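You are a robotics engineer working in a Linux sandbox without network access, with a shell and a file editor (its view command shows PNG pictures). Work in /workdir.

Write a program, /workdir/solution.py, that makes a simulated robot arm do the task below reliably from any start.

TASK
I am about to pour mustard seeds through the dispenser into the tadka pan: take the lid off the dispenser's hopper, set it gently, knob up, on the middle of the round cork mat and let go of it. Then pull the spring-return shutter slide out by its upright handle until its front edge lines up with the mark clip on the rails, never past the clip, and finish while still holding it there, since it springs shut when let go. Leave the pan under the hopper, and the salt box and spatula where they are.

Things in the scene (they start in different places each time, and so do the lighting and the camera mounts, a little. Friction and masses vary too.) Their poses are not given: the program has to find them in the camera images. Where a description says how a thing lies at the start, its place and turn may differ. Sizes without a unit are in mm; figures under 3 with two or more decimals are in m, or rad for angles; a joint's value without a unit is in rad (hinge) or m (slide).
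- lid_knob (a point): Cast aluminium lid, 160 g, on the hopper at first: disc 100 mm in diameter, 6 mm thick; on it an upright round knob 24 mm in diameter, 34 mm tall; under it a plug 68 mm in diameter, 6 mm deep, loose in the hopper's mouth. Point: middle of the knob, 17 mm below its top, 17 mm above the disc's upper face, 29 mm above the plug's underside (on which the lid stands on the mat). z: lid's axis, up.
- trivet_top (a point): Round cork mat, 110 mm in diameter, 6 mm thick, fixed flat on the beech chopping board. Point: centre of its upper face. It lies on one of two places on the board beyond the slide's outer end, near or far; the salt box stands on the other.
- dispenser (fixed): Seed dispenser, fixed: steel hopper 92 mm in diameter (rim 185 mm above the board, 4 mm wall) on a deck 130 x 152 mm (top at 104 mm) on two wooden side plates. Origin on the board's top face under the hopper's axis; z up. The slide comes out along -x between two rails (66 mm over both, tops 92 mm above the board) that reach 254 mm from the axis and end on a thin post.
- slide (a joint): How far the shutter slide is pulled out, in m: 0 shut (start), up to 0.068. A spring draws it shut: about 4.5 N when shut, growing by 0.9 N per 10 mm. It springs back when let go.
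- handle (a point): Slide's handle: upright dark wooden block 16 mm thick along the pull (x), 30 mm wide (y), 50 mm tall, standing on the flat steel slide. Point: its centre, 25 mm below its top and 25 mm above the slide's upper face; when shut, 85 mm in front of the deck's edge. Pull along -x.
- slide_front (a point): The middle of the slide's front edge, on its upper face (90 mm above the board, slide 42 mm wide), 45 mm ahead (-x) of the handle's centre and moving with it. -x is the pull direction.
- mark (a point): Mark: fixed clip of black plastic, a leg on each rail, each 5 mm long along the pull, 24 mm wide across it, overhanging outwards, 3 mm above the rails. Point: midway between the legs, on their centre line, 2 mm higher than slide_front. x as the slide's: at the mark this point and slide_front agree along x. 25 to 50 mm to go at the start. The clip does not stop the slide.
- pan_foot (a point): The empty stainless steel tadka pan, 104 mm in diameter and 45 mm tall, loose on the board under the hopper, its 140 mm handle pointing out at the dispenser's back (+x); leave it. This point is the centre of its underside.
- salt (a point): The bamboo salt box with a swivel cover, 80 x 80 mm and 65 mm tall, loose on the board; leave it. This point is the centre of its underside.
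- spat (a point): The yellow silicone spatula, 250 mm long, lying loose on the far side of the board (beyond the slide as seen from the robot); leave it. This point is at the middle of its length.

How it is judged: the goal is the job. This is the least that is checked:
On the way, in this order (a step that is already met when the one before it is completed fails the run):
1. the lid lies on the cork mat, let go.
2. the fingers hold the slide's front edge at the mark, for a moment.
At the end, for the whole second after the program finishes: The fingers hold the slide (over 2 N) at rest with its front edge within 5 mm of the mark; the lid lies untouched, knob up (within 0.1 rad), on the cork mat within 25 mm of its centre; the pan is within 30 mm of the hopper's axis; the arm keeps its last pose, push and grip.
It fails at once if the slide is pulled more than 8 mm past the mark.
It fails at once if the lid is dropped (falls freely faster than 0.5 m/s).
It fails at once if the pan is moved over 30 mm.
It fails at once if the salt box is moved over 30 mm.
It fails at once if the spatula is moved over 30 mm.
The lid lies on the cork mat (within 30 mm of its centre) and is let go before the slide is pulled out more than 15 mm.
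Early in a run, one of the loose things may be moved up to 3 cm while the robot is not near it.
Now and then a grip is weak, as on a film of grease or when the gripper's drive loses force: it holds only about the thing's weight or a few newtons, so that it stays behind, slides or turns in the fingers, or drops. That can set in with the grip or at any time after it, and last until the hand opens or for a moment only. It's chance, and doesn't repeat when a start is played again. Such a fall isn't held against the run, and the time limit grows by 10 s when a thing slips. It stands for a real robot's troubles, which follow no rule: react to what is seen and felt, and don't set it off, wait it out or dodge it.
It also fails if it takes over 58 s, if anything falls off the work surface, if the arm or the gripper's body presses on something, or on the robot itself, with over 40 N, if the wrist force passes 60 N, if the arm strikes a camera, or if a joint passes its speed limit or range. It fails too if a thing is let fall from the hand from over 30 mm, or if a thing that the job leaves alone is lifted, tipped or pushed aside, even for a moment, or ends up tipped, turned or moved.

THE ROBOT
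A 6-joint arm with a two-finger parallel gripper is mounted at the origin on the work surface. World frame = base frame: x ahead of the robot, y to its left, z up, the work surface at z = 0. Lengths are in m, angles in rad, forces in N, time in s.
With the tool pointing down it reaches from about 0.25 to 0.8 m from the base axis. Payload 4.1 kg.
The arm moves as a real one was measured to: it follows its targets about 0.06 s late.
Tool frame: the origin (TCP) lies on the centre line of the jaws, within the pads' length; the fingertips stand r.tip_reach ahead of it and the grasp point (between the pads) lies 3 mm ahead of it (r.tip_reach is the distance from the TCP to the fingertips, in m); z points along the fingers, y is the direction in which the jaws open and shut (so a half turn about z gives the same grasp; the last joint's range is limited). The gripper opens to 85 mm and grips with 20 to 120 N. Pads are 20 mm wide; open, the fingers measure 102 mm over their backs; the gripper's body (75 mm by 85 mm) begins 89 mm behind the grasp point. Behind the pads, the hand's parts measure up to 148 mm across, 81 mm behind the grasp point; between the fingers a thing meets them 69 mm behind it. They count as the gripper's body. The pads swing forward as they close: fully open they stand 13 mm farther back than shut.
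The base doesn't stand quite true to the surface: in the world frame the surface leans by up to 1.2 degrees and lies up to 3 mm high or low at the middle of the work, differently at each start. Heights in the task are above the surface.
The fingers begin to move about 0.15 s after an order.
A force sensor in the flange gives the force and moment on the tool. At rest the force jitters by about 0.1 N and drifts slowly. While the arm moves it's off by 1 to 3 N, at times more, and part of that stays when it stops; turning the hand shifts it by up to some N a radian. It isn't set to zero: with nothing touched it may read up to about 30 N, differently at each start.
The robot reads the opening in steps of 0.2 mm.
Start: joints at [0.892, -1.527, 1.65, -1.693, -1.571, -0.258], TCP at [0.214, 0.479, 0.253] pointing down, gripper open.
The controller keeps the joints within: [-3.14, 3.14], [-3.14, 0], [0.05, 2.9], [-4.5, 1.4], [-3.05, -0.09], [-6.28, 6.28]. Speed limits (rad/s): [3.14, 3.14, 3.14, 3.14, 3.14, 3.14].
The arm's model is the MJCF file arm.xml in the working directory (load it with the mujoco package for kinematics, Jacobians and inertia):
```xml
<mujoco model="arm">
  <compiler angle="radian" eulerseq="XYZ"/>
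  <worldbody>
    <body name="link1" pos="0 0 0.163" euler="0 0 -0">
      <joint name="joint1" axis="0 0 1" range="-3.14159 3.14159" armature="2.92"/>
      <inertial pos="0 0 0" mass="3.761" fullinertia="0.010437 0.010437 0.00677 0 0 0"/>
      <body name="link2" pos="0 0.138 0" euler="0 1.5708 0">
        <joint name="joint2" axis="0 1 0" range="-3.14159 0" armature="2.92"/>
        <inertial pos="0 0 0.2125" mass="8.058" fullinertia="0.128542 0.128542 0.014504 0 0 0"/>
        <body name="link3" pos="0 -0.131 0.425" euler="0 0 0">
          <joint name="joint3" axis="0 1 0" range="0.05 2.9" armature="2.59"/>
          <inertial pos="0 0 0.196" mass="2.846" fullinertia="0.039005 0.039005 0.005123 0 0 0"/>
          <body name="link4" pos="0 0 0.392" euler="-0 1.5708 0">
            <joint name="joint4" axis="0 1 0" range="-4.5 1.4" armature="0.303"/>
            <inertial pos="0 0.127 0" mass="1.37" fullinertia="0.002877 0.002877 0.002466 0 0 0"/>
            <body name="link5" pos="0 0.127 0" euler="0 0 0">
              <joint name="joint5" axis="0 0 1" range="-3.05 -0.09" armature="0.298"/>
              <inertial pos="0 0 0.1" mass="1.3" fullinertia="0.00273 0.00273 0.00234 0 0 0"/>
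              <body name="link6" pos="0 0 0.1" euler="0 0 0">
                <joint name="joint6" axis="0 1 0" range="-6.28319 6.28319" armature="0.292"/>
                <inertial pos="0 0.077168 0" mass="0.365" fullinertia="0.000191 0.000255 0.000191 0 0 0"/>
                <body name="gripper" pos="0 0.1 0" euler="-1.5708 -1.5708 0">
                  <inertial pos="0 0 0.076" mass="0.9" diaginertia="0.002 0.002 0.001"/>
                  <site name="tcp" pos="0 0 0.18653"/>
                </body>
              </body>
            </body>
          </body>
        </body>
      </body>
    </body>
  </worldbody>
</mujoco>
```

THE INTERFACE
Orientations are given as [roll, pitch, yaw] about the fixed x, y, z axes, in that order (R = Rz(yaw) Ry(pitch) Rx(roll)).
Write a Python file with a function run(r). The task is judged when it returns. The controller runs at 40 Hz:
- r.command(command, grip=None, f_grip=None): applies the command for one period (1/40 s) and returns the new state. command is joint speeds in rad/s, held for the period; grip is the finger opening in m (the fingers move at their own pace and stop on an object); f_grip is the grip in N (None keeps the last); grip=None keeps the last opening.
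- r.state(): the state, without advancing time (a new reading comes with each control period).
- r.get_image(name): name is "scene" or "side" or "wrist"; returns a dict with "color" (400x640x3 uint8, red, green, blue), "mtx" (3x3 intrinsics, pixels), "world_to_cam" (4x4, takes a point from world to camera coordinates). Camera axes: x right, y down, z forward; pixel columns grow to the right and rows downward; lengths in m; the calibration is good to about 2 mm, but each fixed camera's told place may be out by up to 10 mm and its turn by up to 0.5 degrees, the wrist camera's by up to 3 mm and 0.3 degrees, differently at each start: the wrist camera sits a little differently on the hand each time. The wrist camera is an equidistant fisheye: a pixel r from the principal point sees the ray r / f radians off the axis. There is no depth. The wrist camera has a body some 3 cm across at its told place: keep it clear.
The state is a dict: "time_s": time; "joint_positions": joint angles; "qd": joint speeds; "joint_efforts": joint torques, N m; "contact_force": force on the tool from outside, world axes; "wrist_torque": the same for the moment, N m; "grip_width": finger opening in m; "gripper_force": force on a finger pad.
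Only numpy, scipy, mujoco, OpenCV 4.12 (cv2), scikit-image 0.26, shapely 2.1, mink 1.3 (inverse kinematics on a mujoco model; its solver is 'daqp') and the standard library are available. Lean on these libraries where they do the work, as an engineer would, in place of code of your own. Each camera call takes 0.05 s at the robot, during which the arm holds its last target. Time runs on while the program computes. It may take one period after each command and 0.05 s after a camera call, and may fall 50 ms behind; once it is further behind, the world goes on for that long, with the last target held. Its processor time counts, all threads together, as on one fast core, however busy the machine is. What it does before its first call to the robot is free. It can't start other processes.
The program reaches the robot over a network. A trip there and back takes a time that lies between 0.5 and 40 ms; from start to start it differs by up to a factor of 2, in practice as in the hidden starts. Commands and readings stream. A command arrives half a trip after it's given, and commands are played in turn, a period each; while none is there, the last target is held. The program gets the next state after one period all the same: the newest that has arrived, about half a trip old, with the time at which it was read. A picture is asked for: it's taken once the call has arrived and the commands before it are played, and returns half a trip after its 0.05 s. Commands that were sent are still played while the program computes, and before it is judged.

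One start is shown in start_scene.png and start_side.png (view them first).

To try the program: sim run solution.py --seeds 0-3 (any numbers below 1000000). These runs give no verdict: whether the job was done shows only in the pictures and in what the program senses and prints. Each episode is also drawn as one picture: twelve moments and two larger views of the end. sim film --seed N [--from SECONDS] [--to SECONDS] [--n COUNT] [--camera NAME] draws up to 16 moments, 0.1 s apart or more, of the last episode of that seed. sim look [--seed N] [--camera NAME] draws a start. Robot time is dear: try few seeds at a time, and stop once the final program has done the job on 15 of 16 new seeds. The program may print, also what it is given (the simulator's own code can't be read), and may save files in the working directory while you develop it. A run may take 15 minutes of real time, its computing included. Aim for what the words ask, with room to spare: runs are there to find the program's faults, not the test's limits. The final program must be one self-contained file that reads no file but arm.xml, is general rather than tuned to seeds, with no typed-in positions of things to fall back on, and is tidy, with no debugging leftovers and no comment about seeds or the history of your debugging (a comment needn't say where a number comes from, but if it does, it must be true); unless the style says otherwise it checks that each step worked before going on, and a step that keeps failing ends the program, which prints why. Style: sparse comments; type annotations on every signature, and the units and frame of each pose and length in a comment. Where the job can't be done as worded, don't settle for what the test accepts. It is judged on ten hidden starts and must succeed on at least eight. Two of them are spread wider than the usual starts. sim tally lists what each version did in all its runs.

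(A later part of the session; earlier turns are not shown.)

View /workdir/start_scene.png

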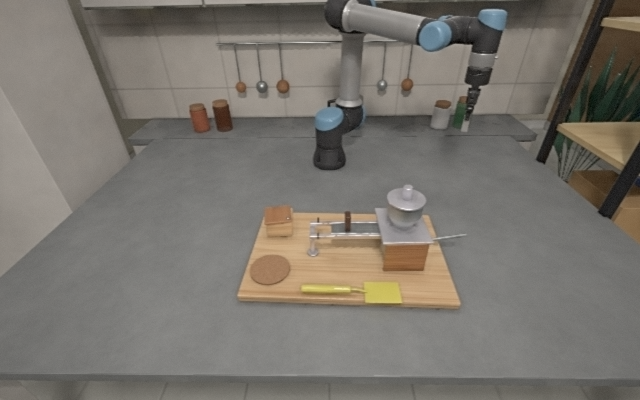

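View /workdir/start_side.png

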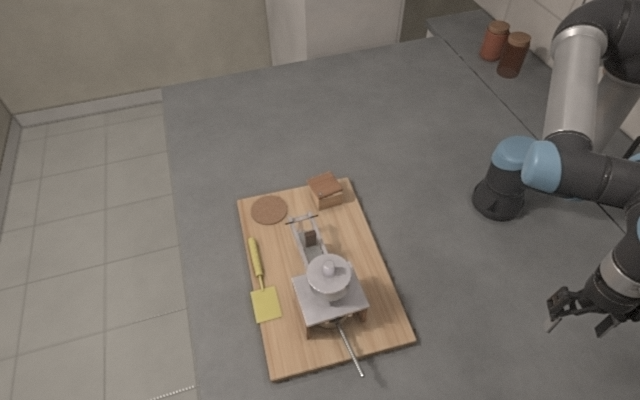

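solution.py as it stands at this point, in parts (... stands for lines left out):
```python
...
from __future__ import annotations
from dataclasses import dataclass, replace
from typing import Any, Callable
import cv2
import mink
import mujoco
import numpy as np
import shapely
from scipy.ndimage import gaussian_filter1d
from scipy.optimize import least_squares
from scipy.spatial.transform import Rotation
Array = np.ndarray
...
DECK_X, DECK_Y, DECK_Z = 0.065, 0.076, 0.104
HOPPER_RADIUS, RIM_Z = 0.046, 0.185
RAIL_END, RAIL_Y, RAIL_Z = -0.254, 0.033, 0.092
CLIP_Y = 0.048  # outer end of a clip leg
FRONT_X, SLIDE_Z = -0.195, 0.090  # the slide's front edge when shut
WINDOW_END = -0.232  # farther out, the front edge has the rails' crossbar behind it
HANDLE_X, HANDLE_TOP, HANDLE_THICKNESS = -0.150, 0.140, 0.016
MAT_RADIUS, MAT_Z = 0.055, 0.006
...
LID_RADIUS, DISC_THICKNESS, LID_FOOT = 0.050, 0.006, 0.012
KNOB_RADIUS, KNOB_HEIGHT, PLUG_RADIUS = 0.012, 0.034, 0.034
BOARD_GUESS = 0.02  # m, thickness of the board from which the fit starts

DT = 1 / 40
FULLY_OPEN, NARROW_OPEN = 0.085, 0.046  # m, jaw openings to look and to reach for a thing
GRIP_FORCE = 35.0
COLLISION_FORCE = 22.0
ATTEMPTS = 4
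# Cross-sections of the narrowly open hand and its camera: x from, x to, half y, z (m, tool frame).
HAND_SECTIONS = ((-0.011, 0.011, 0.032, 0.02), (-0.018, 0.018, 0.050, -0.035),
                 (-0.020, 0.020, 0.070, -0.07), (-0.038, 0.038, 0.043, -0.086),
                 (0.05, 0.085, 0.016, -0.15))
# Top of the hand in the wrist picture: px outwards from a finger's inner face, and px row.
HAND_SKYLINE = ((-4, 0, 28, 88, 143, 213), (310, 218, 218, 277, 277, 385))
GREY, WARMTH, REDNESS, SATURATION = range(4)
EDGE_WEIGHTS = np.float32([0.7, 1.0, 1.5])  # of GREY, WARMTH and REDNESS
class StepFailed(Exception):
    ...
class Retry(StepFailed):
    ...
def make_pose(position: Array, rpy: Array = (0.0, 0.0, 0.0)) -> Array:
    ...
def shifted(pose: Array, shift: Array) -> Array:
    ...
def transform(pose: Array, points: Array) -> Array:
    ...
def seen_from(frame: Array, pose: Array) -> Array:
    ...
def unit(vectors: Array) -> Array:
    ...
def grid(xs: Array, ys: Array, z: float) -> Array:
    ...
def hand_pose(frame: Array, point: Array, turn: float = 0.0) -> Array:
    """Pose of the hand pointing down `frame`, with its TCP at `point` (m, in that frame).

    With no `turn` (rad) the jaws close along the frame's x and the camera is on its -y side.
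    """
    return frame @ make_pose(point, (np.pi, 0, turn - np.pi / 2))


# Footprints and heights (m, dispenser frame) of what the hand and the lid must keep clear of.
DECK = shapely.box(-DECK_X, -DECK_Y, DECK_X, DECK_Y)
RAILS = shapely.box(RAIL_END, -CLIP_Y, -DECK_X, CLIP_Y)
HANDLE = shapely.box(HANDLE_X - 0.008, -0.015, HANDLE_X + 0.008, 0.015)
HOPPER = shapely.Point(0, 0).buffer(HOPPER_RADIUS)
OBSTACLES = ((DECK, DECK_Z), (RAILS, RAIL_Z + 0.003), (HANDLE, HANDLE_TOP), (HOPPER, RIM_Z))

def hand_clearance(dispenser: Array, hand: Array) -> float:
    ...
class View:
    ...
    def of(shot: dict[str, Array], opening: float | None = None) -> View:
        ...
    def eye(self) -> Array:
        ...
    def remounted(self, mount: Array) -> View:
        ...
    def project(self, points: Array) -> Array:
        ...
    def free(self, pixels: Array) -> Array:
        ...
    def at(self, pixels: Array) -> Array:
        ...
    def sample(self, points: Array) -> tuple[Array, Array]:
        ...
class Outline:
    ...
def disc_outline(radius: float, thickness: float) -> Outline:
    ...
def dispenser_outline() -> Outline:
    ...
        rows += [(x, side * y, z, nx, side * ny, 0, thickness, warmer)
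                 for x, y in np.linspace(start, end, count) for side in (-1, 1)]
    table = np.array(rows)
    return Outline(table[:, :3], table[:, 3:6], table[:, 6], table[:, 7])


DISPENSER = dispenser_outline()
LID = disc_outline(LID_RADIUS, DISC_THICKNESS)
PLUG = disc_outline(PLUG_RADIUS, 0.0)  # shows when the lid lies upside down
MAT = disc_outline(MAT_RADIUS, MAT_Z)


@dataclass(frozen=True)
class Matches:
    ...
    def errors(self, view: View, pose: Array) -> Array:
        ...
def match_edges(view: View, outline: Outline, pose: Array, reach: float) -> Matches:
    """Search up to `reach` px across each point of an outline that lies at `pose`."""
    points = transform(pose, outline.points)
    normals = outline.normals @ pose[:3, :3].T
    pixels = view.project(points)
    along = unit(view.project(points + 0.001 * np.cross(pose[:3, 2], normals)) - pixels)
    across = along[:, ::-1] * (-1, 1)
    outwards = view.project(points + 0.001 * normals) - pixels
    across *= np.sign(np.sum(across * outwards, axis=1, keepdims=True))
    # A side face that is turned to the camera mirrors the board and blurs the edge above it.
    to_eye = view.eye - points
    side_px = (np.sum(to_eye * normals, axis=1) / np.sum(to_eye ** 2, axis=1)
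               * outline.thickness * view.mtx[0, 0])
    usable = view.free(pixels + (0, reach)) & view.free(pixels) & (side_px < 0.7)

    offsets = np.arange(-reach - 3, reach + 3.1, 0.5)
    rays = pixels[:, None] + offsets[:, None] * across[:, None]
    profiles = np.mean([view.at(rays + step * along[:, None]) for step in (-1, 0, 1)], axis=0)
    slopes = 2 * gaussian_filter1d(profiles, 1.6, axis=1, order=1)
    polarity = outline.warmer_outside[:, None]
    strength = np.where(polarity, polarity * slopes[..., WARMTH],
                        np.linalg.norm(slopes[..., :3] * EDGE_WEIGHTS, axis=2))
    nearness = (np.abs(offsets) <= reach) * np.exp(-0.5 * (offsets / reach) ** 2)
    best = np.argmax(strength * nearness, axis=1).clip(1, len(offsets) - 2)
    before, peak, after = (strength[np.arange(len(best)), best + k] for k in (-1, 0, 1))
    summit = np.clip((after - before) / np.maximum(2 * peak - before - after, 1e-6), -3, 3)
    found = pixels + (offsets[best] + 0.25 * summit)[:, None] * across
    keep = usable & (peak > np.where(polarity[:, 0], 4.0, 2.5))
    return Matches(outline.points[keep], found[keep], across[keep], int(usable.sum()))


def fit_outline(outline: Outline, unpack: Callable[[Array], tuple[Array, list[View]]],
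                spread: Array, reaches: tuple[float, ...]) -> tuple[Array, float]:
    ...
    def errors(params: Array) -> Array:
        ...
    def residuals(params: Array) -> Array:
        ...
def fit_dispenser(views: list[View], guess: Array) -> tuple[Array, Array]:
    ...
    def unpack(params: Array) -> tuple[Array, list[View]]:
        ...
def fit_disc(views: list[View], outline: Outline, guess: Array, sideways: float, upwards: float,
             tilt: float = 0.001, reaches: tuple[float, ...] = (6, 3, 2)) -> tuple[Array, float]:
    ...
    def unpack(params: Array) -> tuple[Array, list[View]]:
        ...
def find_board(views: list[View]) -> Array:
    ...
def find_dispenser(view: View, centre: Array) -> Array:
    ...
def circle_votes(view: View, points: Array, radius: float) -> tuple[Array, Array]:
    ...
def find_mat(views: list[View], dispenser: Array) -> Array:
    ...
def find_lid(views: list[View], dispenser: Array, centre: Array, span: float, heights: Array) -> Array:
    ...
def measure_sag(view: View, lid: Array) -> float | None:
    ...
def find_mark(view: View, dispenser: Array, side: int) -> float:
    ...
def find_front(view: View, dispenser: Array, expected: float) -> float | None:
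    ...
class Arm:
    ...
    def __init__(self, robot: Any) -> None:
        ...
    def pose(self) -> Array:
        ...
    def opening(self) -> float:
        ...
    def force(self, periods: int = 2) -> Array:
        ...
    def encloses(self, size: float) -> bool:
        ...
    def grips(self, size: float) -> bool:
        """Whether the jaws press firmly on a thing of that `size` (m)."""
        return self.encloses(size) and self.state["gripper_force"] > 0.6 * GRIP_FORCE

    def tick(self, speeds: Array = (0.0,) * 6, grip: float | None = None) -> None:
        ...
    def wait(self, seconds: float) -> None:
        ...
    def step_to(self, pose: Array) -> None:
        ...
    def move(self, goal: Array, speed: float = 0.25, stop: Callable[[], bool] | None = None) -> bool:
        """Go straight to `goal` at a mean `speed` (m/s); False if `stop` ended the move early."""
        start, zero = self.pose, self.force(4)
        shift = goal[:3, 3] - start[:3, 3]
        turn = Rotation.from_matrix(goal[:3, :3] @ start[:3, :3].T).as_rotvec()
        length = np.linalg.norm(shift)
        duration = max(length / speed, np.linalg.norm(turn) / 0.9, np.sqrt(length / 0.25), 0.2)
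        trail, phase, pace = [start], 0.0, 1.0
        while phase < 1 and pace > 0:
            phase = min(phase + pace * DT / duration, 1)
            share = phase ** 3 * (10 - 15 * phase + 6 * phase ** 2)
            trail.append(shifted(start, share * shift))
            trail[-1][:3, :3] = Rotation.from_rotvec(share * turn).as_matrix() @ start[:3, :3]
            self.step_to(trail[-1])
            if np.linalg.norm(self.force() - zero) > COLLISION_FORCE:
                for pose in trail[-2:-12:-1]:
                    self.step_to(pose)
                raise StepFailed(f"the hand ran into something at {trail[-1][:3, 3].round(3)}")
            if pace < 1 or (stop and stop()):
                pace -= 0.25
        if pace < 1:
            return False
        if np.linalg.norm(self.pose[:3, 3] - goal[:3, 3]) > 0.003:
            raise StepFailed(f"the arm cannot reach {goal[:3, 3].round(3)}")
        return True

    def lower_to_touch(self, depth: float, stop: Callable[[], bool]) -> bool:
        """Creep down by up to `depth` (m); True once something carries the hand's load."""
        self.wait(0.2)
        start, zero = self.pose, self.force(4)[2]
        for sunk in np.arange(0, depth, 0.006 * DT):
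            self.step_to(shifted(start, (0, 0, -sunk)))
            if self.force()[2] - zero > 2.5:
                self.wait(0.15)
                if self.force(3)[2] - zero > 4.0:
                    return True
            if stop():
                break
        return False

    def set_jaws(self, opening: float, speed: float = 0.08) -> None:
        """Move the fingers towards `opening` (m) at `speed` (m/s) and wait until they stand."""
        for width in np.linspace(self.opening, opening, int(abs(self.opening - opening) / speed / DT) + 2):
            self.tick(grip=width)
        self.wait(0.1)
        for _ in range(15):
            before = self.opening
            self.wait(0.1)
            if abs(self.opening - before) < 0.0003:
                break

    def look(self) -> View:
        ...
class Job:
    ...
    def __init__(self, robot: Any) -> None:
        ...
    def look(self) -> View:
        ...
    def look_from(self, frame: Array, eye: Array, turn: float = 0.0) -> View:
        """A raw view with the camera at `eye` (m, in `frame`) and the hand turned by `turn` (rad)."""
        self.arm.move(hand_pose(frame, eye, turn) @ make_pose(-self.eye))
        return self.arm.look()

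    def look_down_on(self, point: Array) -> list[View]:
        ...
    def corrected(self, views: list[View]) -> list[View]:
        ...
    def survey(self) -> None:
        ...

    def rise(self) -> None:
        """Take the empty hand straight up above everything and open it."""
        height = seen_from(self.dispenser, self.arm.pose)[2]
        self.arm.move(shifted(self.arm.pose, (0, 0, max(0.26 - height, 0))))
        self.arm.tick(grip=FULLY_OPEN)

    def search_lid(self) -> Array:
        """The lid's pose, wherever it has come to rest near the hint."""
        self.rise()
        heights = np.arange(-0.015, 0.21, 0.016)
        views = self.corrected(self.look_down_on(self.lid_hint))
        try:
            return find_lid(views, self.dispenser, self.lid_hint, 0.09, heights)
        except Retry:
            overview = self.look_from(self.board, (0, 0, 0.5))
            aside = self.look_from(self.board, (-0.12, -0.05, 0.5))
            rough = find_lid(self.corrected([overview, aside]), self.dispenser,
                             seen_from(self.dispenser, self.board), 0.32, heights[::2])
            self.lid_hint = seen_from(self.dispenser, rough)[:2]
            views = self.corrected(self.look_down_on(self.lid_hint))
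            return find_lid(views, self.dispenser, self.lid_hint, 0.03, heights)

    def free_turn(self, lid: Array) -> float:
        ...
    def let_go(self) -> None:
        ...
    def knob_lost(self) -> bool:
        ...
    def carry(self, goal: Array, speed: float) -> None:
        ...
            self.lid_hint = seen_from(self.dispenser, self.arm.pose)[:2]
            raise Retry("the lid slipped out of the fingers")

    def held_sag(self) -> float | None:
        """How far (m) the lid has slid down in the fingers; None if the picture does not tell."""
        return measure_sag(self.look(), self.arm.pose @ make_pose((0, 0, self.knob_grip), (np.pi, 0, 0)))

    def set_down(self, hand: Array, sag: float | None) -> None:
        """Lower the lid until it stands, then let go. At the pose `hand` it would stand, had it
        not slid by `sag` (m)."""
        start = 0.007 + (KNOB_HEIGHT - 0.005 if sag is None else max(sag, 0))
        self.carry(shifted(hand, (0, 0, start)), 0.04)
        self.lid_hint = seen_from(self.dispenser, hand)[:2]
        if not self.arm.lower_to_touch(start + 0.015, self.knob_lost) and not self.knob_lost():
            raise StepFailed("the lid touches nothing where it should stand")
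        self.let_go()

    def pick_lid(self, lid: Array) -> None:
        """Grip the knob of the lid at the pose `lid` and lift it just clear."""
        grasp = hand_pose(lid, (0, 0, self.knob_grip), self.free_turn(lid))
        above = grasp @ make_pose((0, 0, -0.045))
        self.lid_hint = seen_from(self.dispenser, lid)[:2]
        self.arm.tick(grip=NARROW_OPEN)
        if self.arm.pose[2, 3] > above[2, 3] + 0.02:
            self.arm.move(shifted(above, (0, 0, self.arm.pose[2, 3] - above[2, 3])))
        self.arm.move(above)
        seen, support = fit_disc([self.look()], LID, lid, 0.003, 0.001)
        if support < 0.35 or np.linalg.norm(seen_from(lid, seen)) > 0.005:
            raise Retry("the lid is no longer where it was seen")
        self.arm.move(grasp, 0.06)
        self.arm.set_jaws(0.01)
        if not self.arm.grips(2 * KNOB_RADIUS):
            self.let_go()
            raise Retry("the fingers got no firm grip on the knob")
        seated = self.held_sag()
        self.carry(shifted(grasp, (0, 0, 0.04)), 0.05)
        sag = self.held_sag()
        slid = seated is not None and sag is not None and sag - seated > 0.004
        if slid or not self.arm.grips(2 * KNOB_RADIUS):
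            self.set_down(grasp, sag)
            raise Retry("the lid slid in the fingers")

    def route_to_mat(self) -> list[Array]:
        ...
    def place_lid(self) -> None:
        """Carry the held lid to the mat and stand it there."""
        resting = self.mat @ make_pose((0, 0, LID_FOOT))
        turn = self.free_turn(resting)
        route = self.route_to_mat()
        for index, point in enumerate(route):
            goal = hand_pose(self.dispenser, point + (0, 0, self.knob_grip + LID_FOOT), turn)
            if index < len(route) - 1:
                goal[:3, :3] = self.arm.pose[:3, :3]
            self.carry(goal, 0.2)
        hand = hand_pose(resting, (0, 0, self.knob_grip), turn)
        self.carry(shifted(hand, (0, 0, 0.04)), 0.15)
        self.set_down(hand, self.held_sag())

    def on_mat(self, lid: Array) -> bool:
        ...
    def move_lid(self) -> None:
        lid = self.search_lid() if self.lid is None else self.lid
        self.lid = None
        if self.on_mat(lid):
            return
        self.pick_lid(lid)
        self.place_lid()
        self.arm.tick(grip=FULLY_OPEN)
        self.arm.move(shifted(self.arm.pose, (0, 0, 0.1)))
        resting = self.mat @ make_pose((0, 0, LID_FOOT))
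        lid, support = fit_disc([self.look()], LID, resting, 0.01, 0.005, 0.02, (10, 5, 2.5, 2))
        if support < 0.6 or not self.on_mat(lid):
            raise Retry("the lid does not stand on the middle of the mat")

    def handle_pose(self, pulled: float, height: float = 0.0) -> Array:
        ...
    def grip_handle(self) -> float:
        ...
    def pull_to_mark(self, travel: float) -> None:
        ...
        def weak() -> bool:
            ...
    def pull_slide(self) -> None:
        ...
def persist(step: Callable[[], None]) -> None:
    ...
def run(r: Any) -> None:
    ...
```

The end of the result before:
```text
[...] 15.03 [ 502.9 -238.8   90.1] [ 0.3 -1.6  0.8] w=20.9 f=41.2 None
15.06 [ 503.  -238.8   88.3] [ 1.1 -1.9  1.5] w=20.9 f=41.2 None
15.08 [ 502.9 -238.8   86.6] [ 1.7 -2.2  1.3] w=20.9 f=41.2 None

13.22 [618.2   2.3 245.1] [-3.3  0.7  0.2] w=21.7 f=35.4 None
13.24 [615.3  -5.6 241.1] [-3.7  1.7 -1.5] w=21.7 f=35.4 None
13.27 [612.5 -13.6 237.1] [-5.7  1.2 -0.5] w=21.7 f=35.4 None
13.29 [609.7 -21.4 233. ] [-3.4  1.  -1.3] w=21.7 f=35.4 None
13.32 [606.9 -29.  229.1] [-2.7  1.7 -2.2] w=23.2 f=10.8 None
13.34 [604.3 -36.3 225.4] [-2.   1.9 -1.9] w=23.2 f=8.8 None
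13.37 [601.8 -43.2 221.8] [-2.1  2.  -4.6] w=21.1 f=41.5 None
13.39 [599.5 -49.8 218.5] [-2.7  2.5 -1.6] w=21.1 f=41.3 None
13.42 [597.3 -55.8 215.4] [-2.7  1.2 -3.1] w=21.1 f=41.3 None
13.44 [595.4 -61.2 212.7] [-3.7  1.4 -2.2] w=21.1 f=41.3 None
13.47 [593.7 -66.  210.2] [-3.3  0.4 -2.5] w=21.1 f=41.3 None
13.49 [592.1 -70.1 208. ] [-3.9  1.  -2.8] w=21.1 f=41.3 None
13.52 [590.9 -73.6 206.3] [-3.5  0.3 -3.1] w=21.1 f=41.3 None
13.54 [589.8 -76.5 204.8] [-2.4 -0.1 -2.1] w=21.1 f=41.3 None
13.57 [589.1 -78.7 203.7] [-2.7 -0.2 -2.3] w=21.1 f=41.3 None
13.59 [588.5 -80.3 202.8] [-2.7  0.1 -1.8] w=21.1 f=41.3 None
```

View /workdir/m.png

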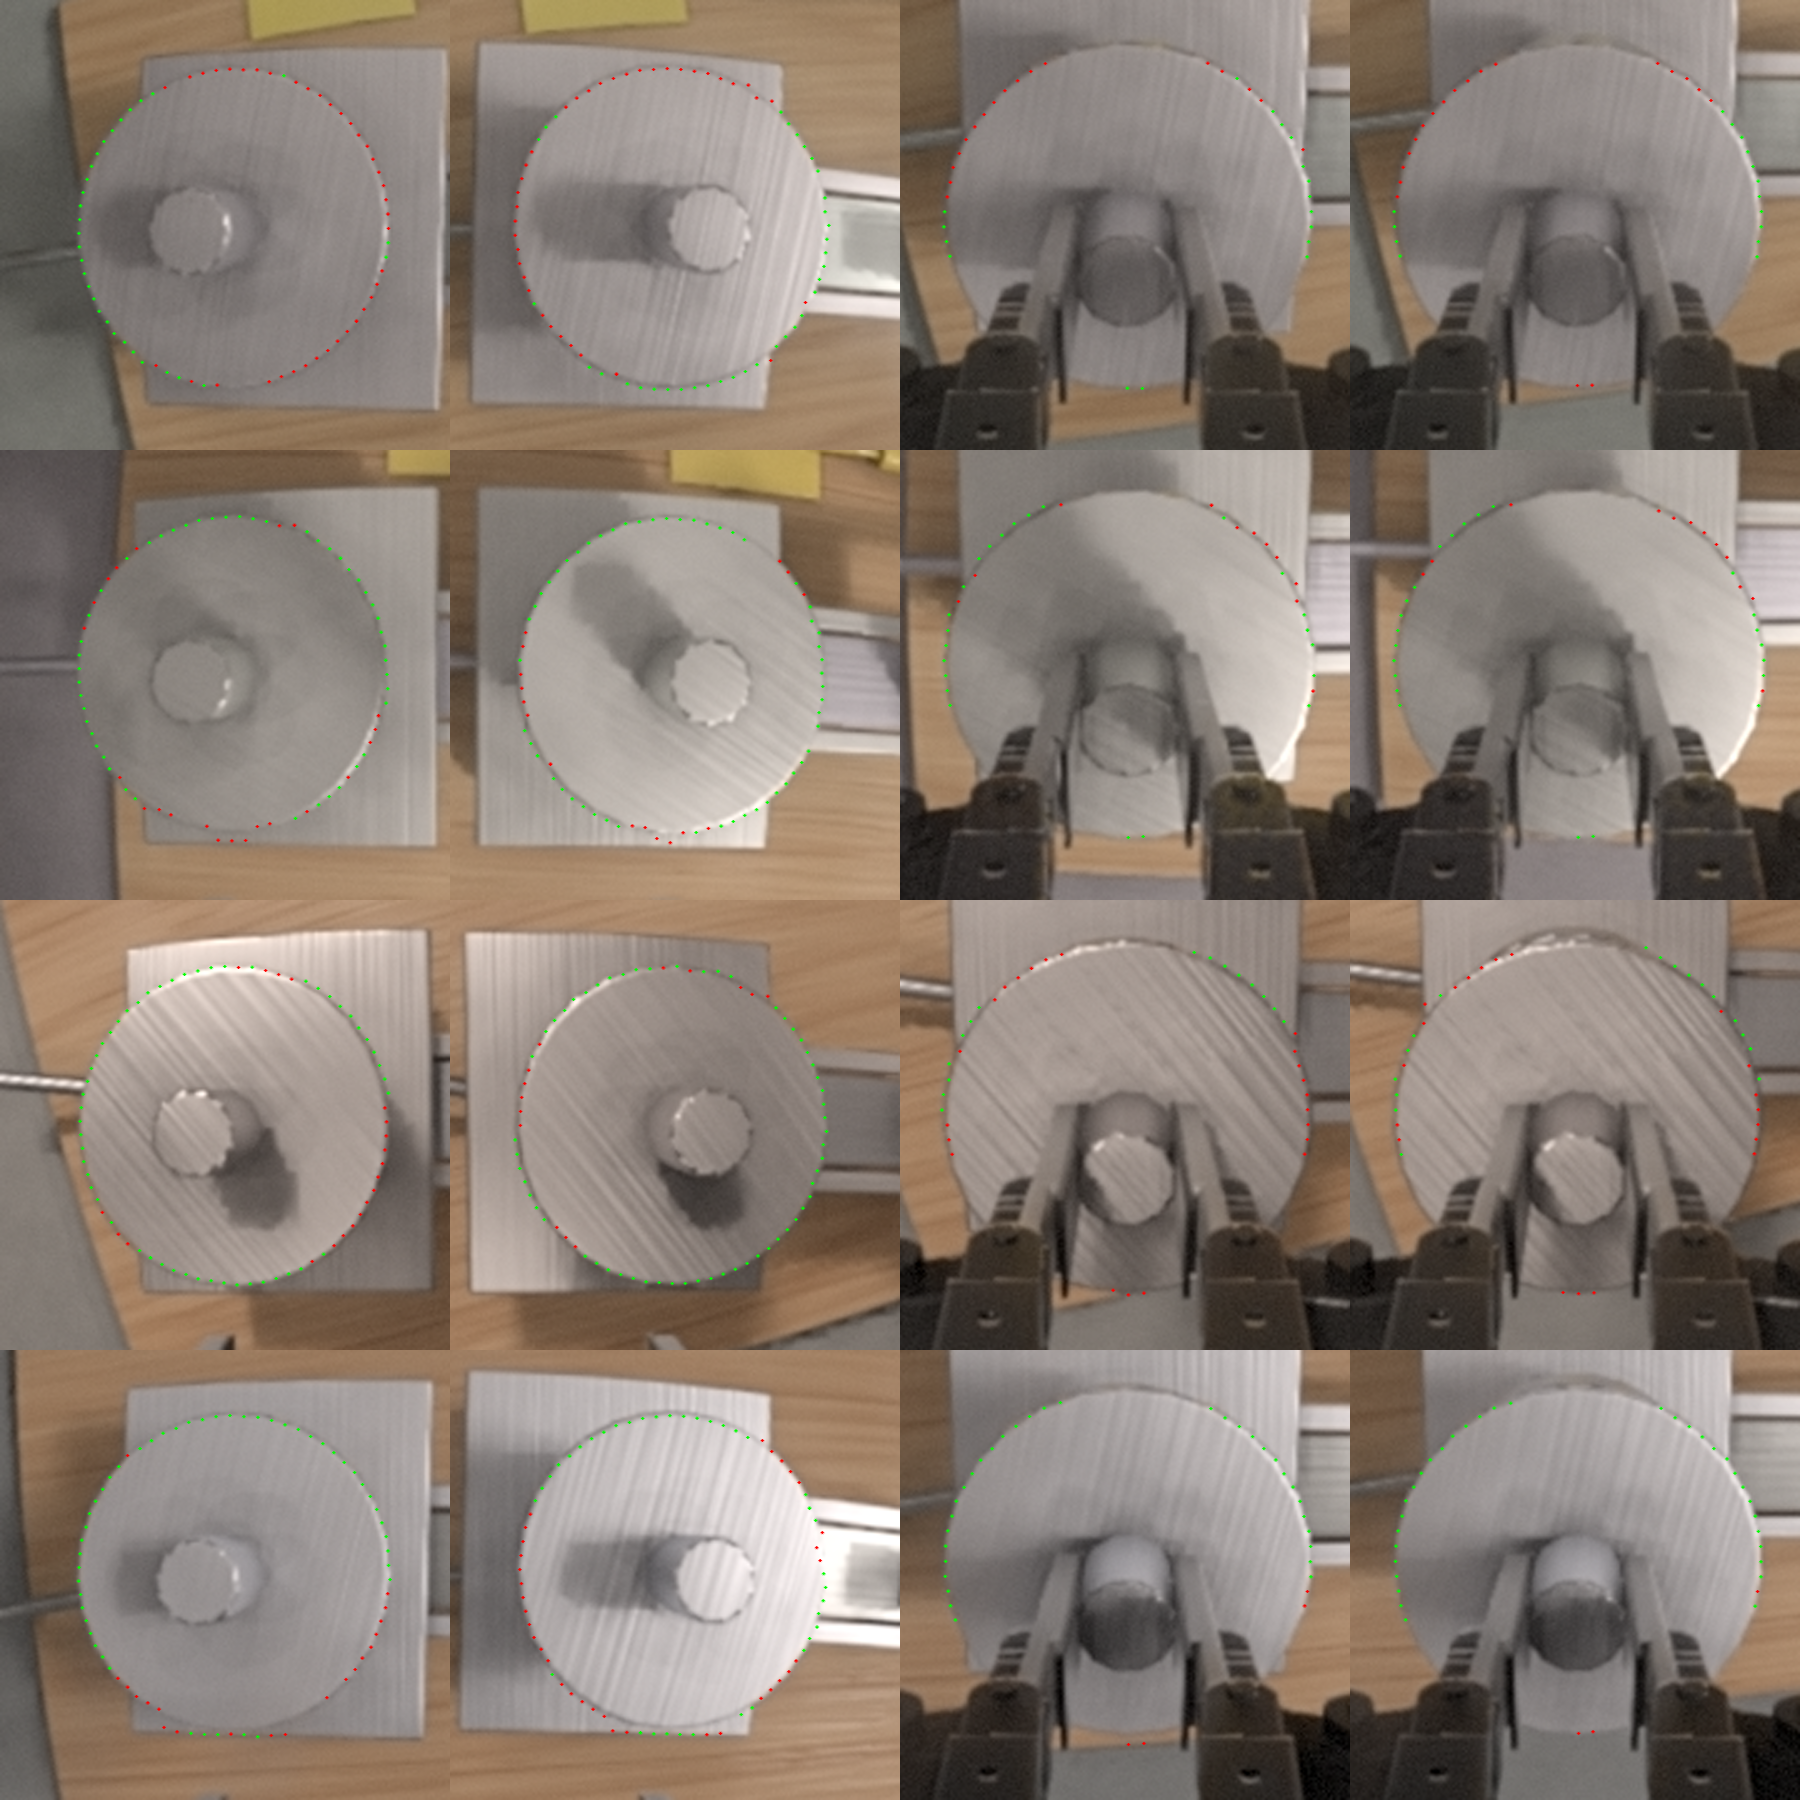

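```bash
cd /workdir; python - <<'E'
s=open('solution.py').read()
def rep(a,b):
    global s
    assert s.count(a)==1,(s.count(a),a); s=s.replace(a,b)
def between(a,b,new):
    global s
    i=s.index(a); j=s.index(b,i); s=s[:i]+new+s[j:]
rep('''    polarity = outline.warmer_outside[:, None]
    strength = np.where(polarity, polarity * slopes[..., WARMTH],
                        np.linalg.norm(slopes[..., :3] * EDGE_WEIGHTS, axis=2))
''','''    # Against other steel, a bevelled edge shows as a thin line rather than as a step.
    lines = 4.5 * gaussian_filter1d(profiles[..., GREY], 1.6, axis=1, order=2)
    contrast = np.hypot(np.linalg.norm(slopes[..., :3] * EDGE_WEIGHTS, axis=2), lines)
    polarity = outline.warmer_outside[:, None]
    strength = np.where(polarity, polarity * slopes[..., WARMTH], gaussian_filter1d(contrast, 1.2, axis=1))
''')
rep("LID = disc_outline(LID_RADIUS, DISC_THICKNESS)","LID = disc_outline(LID_RADIUS - 0.0004, DISC_THICKNESS)  # the middle of its bevel")
between('    def lower_to_touch','    def set_jaws','''    def lower_to_touch(self, depth: float, careful: float, stop: Callable[[], bool]) -> bool:
        """Creep down by up to `depth` (m), slower past `careful` (m); True once a contact is felt."""
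        self.wait(0.1)
        start, zero, sunk = self.pose, self.force(6)[2], 0.0
        while sunk < depth and not stop():
            sunk += DT * (0.015 if sunk < careful else 0.006)
            self.step_to(shifted(start, (0, 0, -sunk)))
            if self.force()[2] - zero > 3.5:
                self.wait(0.15)
                if self.force(3)[2] - zero > 4.5:
                    return True
        return False

''')
between('    def set_down','    def pick_lid','''    def set_down(self, sag: float | None) -> None:
        """Stand the lid, which hovers by LIFT less its `sag` (m), and let go of it."""
        self.lid_hint = seen_from(self.dispenser, self.arm.pose)[:2]
        careful = LIFT - 0.006 - (0.01 if sag is None else max(sag, 0))
        if not self.arm.lower_to_touch(LIFT + 0.018, careful, self.knob_lost) and not self.knob_lost():
            raise StepFailed("the lid touches nothing where it should stand")
        self.let_go()

''')
rep("ATTEMPTS = 4\n","LIFT = 0.04  # m, more than the lid can slide in the fingers before it is lost\nATTEMPTS = 4\n")
rep("self.set_down(grasp, sag)","self.set_down(sag)")
rep('''        hand = hand_pose(resting, (0, 0, self.knob_grip), turn)
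        self.carry(shifted(hand, (0, 0, 0.04)), 0.15)
        self.set_down(hand, self.held_sag())''','''        self.carry(hand_pose(resting, (0, 0, self.knob_grip + LIFT), turn), 0.15)
        self.set_down(self.held_sag())''')
rep('''        self.arm.set_jaws(0.01)
''','''        self.arm.set_jaws(0.01)
        seated = self.held_sag()
''')
rep('''        seated = self.held_sag()
        self.carry(shifted(grasp, (0, 0, 0.04)), 0.05)''','''        self.carry(shifted(grasp, (0, 0, LIFT)), 0.05)''')
rep("sag - seated > 0.004","sag - seated > 0.006")
rep('raise Retry("the lid slid in the fingers")','raise Retry("the grip on the lid gave way")')
rep("0.6 * GRIP_FORCE","0.85 * GRIP_FORCE")
rep('''                raise StepFailed(f"the hand ran into something at {trail[-1][:3, 3].round(3)}")''','''                fault = StepFailed if self.state["gripper_force"] > 2 else Retry
                raise fault(f"the hand ran into something at {trail[-1][:3, 3].round(3)}")''')
rep('''# Footprints and heights''','''def within_reach(hand: Array) -> Array:
    """The pose of a hand that points down, moved radially to where the arm reaches with ease."""
    radius = np.hypot(*hand[:2, 3])
    # The wrist stands 0.124 m higher over the shoulder than the TCP over the base, and 0.1 m nearer.
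    farthest = np.sqrt(0.805 ** 2 - (hand[2, 3] + 0.124) ** 2) + 0.1
    return shifted(hand, hand[:3, 3] * (1, 1, 0) * (np.clip(radius, 0.28, farthest) / radius - 1))


# Footprints and heights''')
rep("self.arm.move(hand_pose(frame, eye, turn) @ make_pose(-self.eye))","self.arm.move(within_reach(hand_pose(frame, eye, turn) @ make_pose(-self.eye)))")
rep('''                goal[:3, :3] = self.arm.pose[:3, :3]
''','''                goal[:3, :3] = self.arm.pose[:3, :3]
                goal = within_reach(goal) if point[2] > HANDLE_TOP + 0.03 else goal
''')
between('    def rise','    def search_lid','''    def rise(self, height: float) -> None:
        """Take the empty hand up to `height` (m, dispenser frame), then open it fully."""
        climb = height - seen_from(self.dispenser, self.arm.pose)[2]
        if climb > 0:
            self.arm.move(within_reach(shifted(self.arm.pose, (0, 0, climb))))
        self.arm.tick(grip=FULLY_OPEN)

''')
rep("        self.rise()\n","        self.rise(0.26)\n")
rep('''        self.arm.tick(grip=FULLY_OPEN)
        self.arm.move(shifted(self.arm.pose, (0, 0, 0.1)))
''','''        self.rise(0.19)
        self.arm.set_jaws(FULLY_OPEN, speed=0.15)
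''')
rep('''        self.arm.tick(grip=FULLY_OPEN)
        height = seen_from(self.dispenser, self.arm.pose)[2]
        self.arm.move(shifted(self.arm.pose, (0, 0, max(0.18 - height, 0))))
''','''        self.rise(0.18)
''')
rep('''        self.rise(0.19)
        self.arm.set_jaws(FULLY_OPEN, speed=0.15)
''','''        self.arm.tick(grip=FULLY_OPEN)
        self.rise(0.19)
''')
open('solution.py','w').write(s)
E
python marg.py data/r_17992220[5]*.pkl data/r_17992223[35]*.pkl | grep -v '^data'; python t4.py | grep -e sag -e placed; python t5.py
```

```bash
cd /workdir; python - <<'E'
from solution import *
import pickle,glob
for f in sorted(glob.glob('data/r_*')):
    o=pickle.load(open(f,'rb')); out=[]
    I=o['ims'] if o['ims'][0]['name']=='scene' else o['ims'][1:]
    for i in I[:3]:
        v=View.of(i); s=v.channels[130:300 if i['name']!='wrist' else 220,100:540,SATURATION]; w=v.channels[130:300 if i['name']!='wrist' else 220,100:540,WARMTH]
        out.append('%s grey %.2f wood %.2f/%3.0f'%(i['name'],np.median(s[s<0.25]),np.median(s[s>0.25]),np.median(w[s>0.25])))
    print(f[-10:-4],*out)
E
```

```text
  mat [-328.8  -77.7    7.4] score 0.44 / 0.23 lid [ -0.9  -0.4 190.8] [0.82, 0.42, 0.87, 0.87, 0.0, 0.84]
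  hover 0.98 sags [(0.3, 1.0), (0.2, 1.0)]
  mat [-335.4   86.9    7. ] score 0.57 / 0.21 lid [ -2.2   1.2 191.4] [0.78, 0.78, 0.79, 0.78, 0.17, 0.78]
  hover 0.92 sags [(-0.1, 1.0), (0.9, 1.0)]
  mat [-358.   108.6    6.8] score 0.51 / 0.20 lid [ -1.7  -0.6 190.1] [0.79, 0.7, 0.81, 0.81, 0.08, 0.82]
  hover 0.94 sags [(1.9, 0.97), (-0.3, 1.0)]
  mat [-374.    71.6    7.7] score 0.47 / 0.18 lid [ -2.2   1.  189.8] [0.77, 0.6, 0.8, 0.79, 0.0, 0.78]
  hover 0.98 sags [(-0.8, 0.97), (1.6, 0.97)]
  mat [-335.1   78.     6.9] score 0.53 / 0.19 lid [  0.4   2.4 190.9] [0.81, 0.93, 0.86, 0.86, 0.06, 0.85]
  hover 0.98 sags [(3.8, 0.95), (0.2, 0.95), (1.2, 0.97)]
  mat [-330.1  175.6    6.2] score 0.61 / 0.32 lid [  0.1   1.8 190.5] [0.73, 0.78, 0.86, 0.87, 0.24, 0.88]
  hover 0.94 sags [(0.2, 1.0), (0.6, 0.97), (0.4, 1.0)]
  mat [-355.4  -57.8    7.6] score 0.55 / 0.21 lid [  0.6   3.6 189.8] [0.82, 0.79, 0.88, 0.88, 0.01, 0.88]
  hover 0.88 sags [(-0.2, 0.94), (-0.4, 0.94), (-0.6, 1.0)]
  mat [-364.9   36.5    7. ] score 0.47 / 0.23 lid [  2.1  -1.7 190. ] [0.8, 0.75, 0.84, 0.84, 0.05, 0.84]
  hover 0.98 sags [(0.6, 1.0), (2.7, 0.94), (0.2, 1.0)]
  mat [-325.    54.3    6. ] score 0.47 / 0.25 lid [ -1.8   2.1 191.2] [0.81, 0.79, 0.7, 0.69, 0.1, 0.71]
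  hover 0.88 sags [(0.7, 0.94), (0.6, 0.94), (0.5, 1.0)]
  mat [-351.7  -20.7    7.5] score 0.51 / 0.23 lid [ -1.3   0.7 189.8] [0.78, 0.68, 0.88, 0.86, 0.22, 0.84]
  hover 0.96 sags [(-0.1, 0.97), (-0.3, 1.0), (2.7, 1.0)]
  mat [-395.7  -13.5    7.3] score 0.55 / 0.25 lid [ -0.1  -1.3 189.4] [0.79, 0.56, 0.89, 0.88, 0.03, 0.87]
  hover 0.98 sags [(-0.1, 1.0), (-0.1, 1.0), (-0.5, 1.0)]
  mat [-378.2  -60.     7. ] score 0.45 / 0.23 lid [  1.8  -1.4 189.2] [0.8, 0.57, 0.9, 0.9, 0.0, 0.92]
  hover 0.98 sags [(-0.7, 1.0), (0.3, 1.0), (-0.2, 1.0), (-0.7, 0.97), (-0.4, 1.0)]
 sag 0.0016895925207358053
 sag 0.0035386858912932473
 sag 0.000773645966514136
 sag 0.0008966833862786155
 placed [-0.0039  0.0004  0.0115] 0.9861111111111112
 sag 0.00528668687265485
 sag 0.0015054592607136041
 sag 0.0018849333970784587
 sag 0.0002771918399394474
 placed [ 0.0035 -0.0004  0.017 ] 0.9861111111111112
 sag 0.0020505185435957807
 sag 0.007217078441217384
 sag 0.007100194415582517
 sag 0.006616483137727655
 placed [-0.0003 -0.004   0.0154] 1.0
data/r_1799222160.79.pkl
  0.75 [-227.7  -68.2   49. ] [-230.1  -68.1   44.7] tilt 0.23 sup 0.49 plug 0.54
  0.69 [-232.7  -63.2   33. ] [-232.5  -62.    31.9] tilt 0.39 sup 0.51 plug 0.35
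  0.68 [-235.2  -60.7   17. ] [-228.7  -64.1   24.1] tilt 0.19 sup 0.54 plug 0.37
  0.65 [-235.2  -60.7    1. ] [-230.9  -60.9   16.5] tilt 0.01 sup 0.54 plug 0.41
data/r_1799222182.98.pkl
  1.83 [-123.9 -117.3   17. ] [-121.2 -116.3   15.8] tilt 0.00 sup 1.00 plug 0.10
  1.74 [-121.4 -117.3    1. ] [-121.2 -116.3   15.7] tilt 0.00 sup 1.00 plug 0.10
  1.72 [-121.4 -114.8   33. ] [-121.2 -116.3   15.8] tilt 0.00 sup 1.00 plug 0.10
  1.35 [-118.9 -117.3  -15. ] [-121.2 -116.3   15.7] tilt 0.00 sup 1.00 plug 0.10
data/r_1799222213.92.pkl
  0.36 [-343.1  -98.4   33. ] [-339.6 -105.2   33.4] tilt 0.53 sup 0.53 plug 0.42
  0.36 [-345.6 -100.9   17. ] [-340.2 -105.2   31.4] tilt 0.51 sup 0.57 plug 0.38
  0.36 [-345.6 -105.9    1. ] [-341.7 -114.9   19.9] tilt 0.66 sup 0.57 plug 0.45
  0.36 [-225.6   -0.9  113. ] [-209.3   -1.2   96.5] tilt 0.08 sup 0.32 plug 0.35
data/r_1799222122.90.pkl
  1.72 [-107.9  109.3   17. ] [-106.2  108.4   13.5] tilt 0.06 sup 0.98 plug 0.14
  1.71 [-110.4  106.8   33. ] [-106.3  108.4   13.7] tilt 0.06 sup 0.98 plug 0.16
  1.50 [-102.9  111.8    1. ] [-106.2  108.4   13.4] tilt 0.06 sup 0.98 plug 0.15
  1.34 [-112.9  104.3   49. ] [-106.3  108.3   13.7] tilt 0.06 sup 0.98 plug 0.16
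data/r_1799222122.35.pkl
  1.48 [-115.3  110.7   33. ] [-109.8  106.7   15.7] tilt 0.02 sup 0.99 plug 0.15
  1.45 [-110.3  108.2   17. ] [-109.8  106.7   15.5] tilt 0.02 sup 0.99 plug 0.15
  1.33 [-105.3  105.7    1. ] [-109.8  106.7   15.3] tilt 0.01 sup 0.98 plug 0.15
  1.17 [-117.8  108.2   49. ] [-109.9  106.7   15.9] tilt 0.02 sup 0.99 plug 0.15
data/r_1799222238.98.pkl
  0.67 [ -0.6  -4.  193. ] [  0.3  -0.7 189.2] tilt 0.06 sup 0.87 plug 0.12
  0.45 [ -8.1  -6.5 209. ] [ -5.6  -7.5 206.9] tilt 0.18 sup 0.35 plug 0.13
  0.41 [-90.6 -26.5  97. ] [-90.1 -26.4 102.1] tilt 0.13 sup 0.33 plug 0.06
  0.41 [31.9 36.  49. ] [32.4 34.3 50.5] tilt 0.06 sup 0.31 plug 0.10
data/r_1799222057.10.pkl
  0.95 [  1.6  -1.5 193. ] [ -0.8   0.3 190.8] tilt 0.05 sup 0.87 plug 0.00
  0.70 [  1.6  -4.  209. ] [ -0.9  -2.5 212.8] tilt 0.35 sup 0.44 plug 0.09
  0.43 [-18.4  43.5  49. ] [-16.9  47.2  55.4] tilt 0.27 sup 0.35 plug 0.18
  0.41 [ 9.1 48.5 17. ] [ 6.6 52.5  8.6] tilt 0.02 sup 0.28 plug 0.15
data/r_1799222058.02.pkl
  0.73 [ -1.2   2.4 193. ] [ -1.9  -0.5 190. ] tilt 0.02 sup 0.81 plug 0.08
  0.57 [ -3.7  -5.1 209. ] [ -0.5  -2.1 207.7] tilt 0.31 sup 0.42 plug 0.04
  0.40 [31.3 37.4 81. ] [27.7 36.8 86.7] tilt 0.11 sup 0.35 plug 0.17
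  0.39 [31.3 34.9 65. ] [26.9 38.5 88.7] tilt 0.28 sup 0.33 plug 0.16
```

```text
689.25 scene grey 0.03 wood 0.38/ 71 side grey 0.04 wood 0.32/ 61 wrist grey 0.07 wood 0.38/ 57
689.52 scene grey 0.05 wood 0.41/ 73 side grey 0.10 wood 0.35/ 74 wrist grey 0.08 wood 0.38/ 68
690.83 scene grey 0.03 wood 0.34/ 57 side grey 0.06 wood 0.33/ 54 wrist grey 0.06 wood 0.36/ 60
057.10 scene grey 0.03 wood 0.39/ 66 side grey 0.04 wood 0.32/ 57 wrist grey 0.05 wood 0.38/ 56
057.42 scene grey 0.03 wood 0.35/ 57 side grey 0.06 wood 0.30/ 62 wrist grey 0.08 wood 0.34/ 64
058.02 scene grey 0.01 wood 0.35/ 63 side grey 0.06 wood 0.30/ 54 wrist grey 0.05 wood 0.36/ 64
058.93 scene grey 0.06 wood 0.34/ 58 side grey 0.09 wood 0.32/ 58 wrist grey 0.10 wood 0.37/ 62
122.35 scene grey 0.06 wood 0.38/ 67 side grey 0.11 wood 0.33/ 68 wrist grey 0.12 wood 0.38/ 67
122.90 scene grey 0.01 wood 0.35/ 56 side grey 0.06 wood 0.31/ 55 wrist grey 0.08 wood 0.40/ 73
160.79 scene grey 0.06 wood 0.38/ 75 side grey 0.09 wood 0.33/ 67 wrist grey 0.08 wood 0.38/ 68
182.98 scene grey 0.02 wood 0.36/ 64 side grey 0.05 wood 0.31/ 50 wrist grey 0.06 wood 0.36/ 56
213.92 scene grey 0.00 wood 0.37/ 63 side grey 0.05 wood 0.34/ 60 wrist grey 0.07 wood 0.37/ 58
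238.98 scene grey 0.08 wood 0.35/ 63 side grey 0.11 wood 0.33/ 56 wrist grey 0.11 wood 0.37/ 61
313.29 scene grey 0.00 wood 0.37/ 63 side grey 0.05 wood 0.34/ 60 wrist grey 0.07 wood 0.37/ 58
333.60 scene grey 0.03 wood 0.36/ 57 side grey 0.05 wood 0.31/ 55 wrist grey 0.05 wood 0.34/ 59
334.32 scene grey 0.04 wood 0.37/ 63 side grey 0.07 wood 0.30/ 49 wrist grey 0.07 wood 0.32/ 55
334.34 scene grey 0.06 wood 0.33/ 54 side grey 0.08 wood 0.33/ 52 wrist grey 0.08 wood 0.37/ 57
335.72 scene grey 0.04 wood 0.38/ 67 side grey 0.06 wood 0.31/ 47 wrist grey 0.07 wood 0.35/ 57
352.51 scene grey 0.01 wood 0.37/ 62 side grey 0.06 wood 0.32/ 53 wrist grey 0.05 wood 0.35/ 59
355.21 scene grey 0.06 wood 0.38/ 68 side grey 0.09 wood 0.33/ 66 wrist grey 0.11 wood 0.39/ 64
355.24 scene grey 0.01 wood 0.32/ 63 side grey 0.04 wood 0.29/ 52 wrist grey 0.03 wood 0.34/ 58
358.57 scene grey 0.03 wood 0.37/ 63 side grey 0.05 wood 0.30/ 55 wrist grey 0.07 wood 0.35/ 61
```

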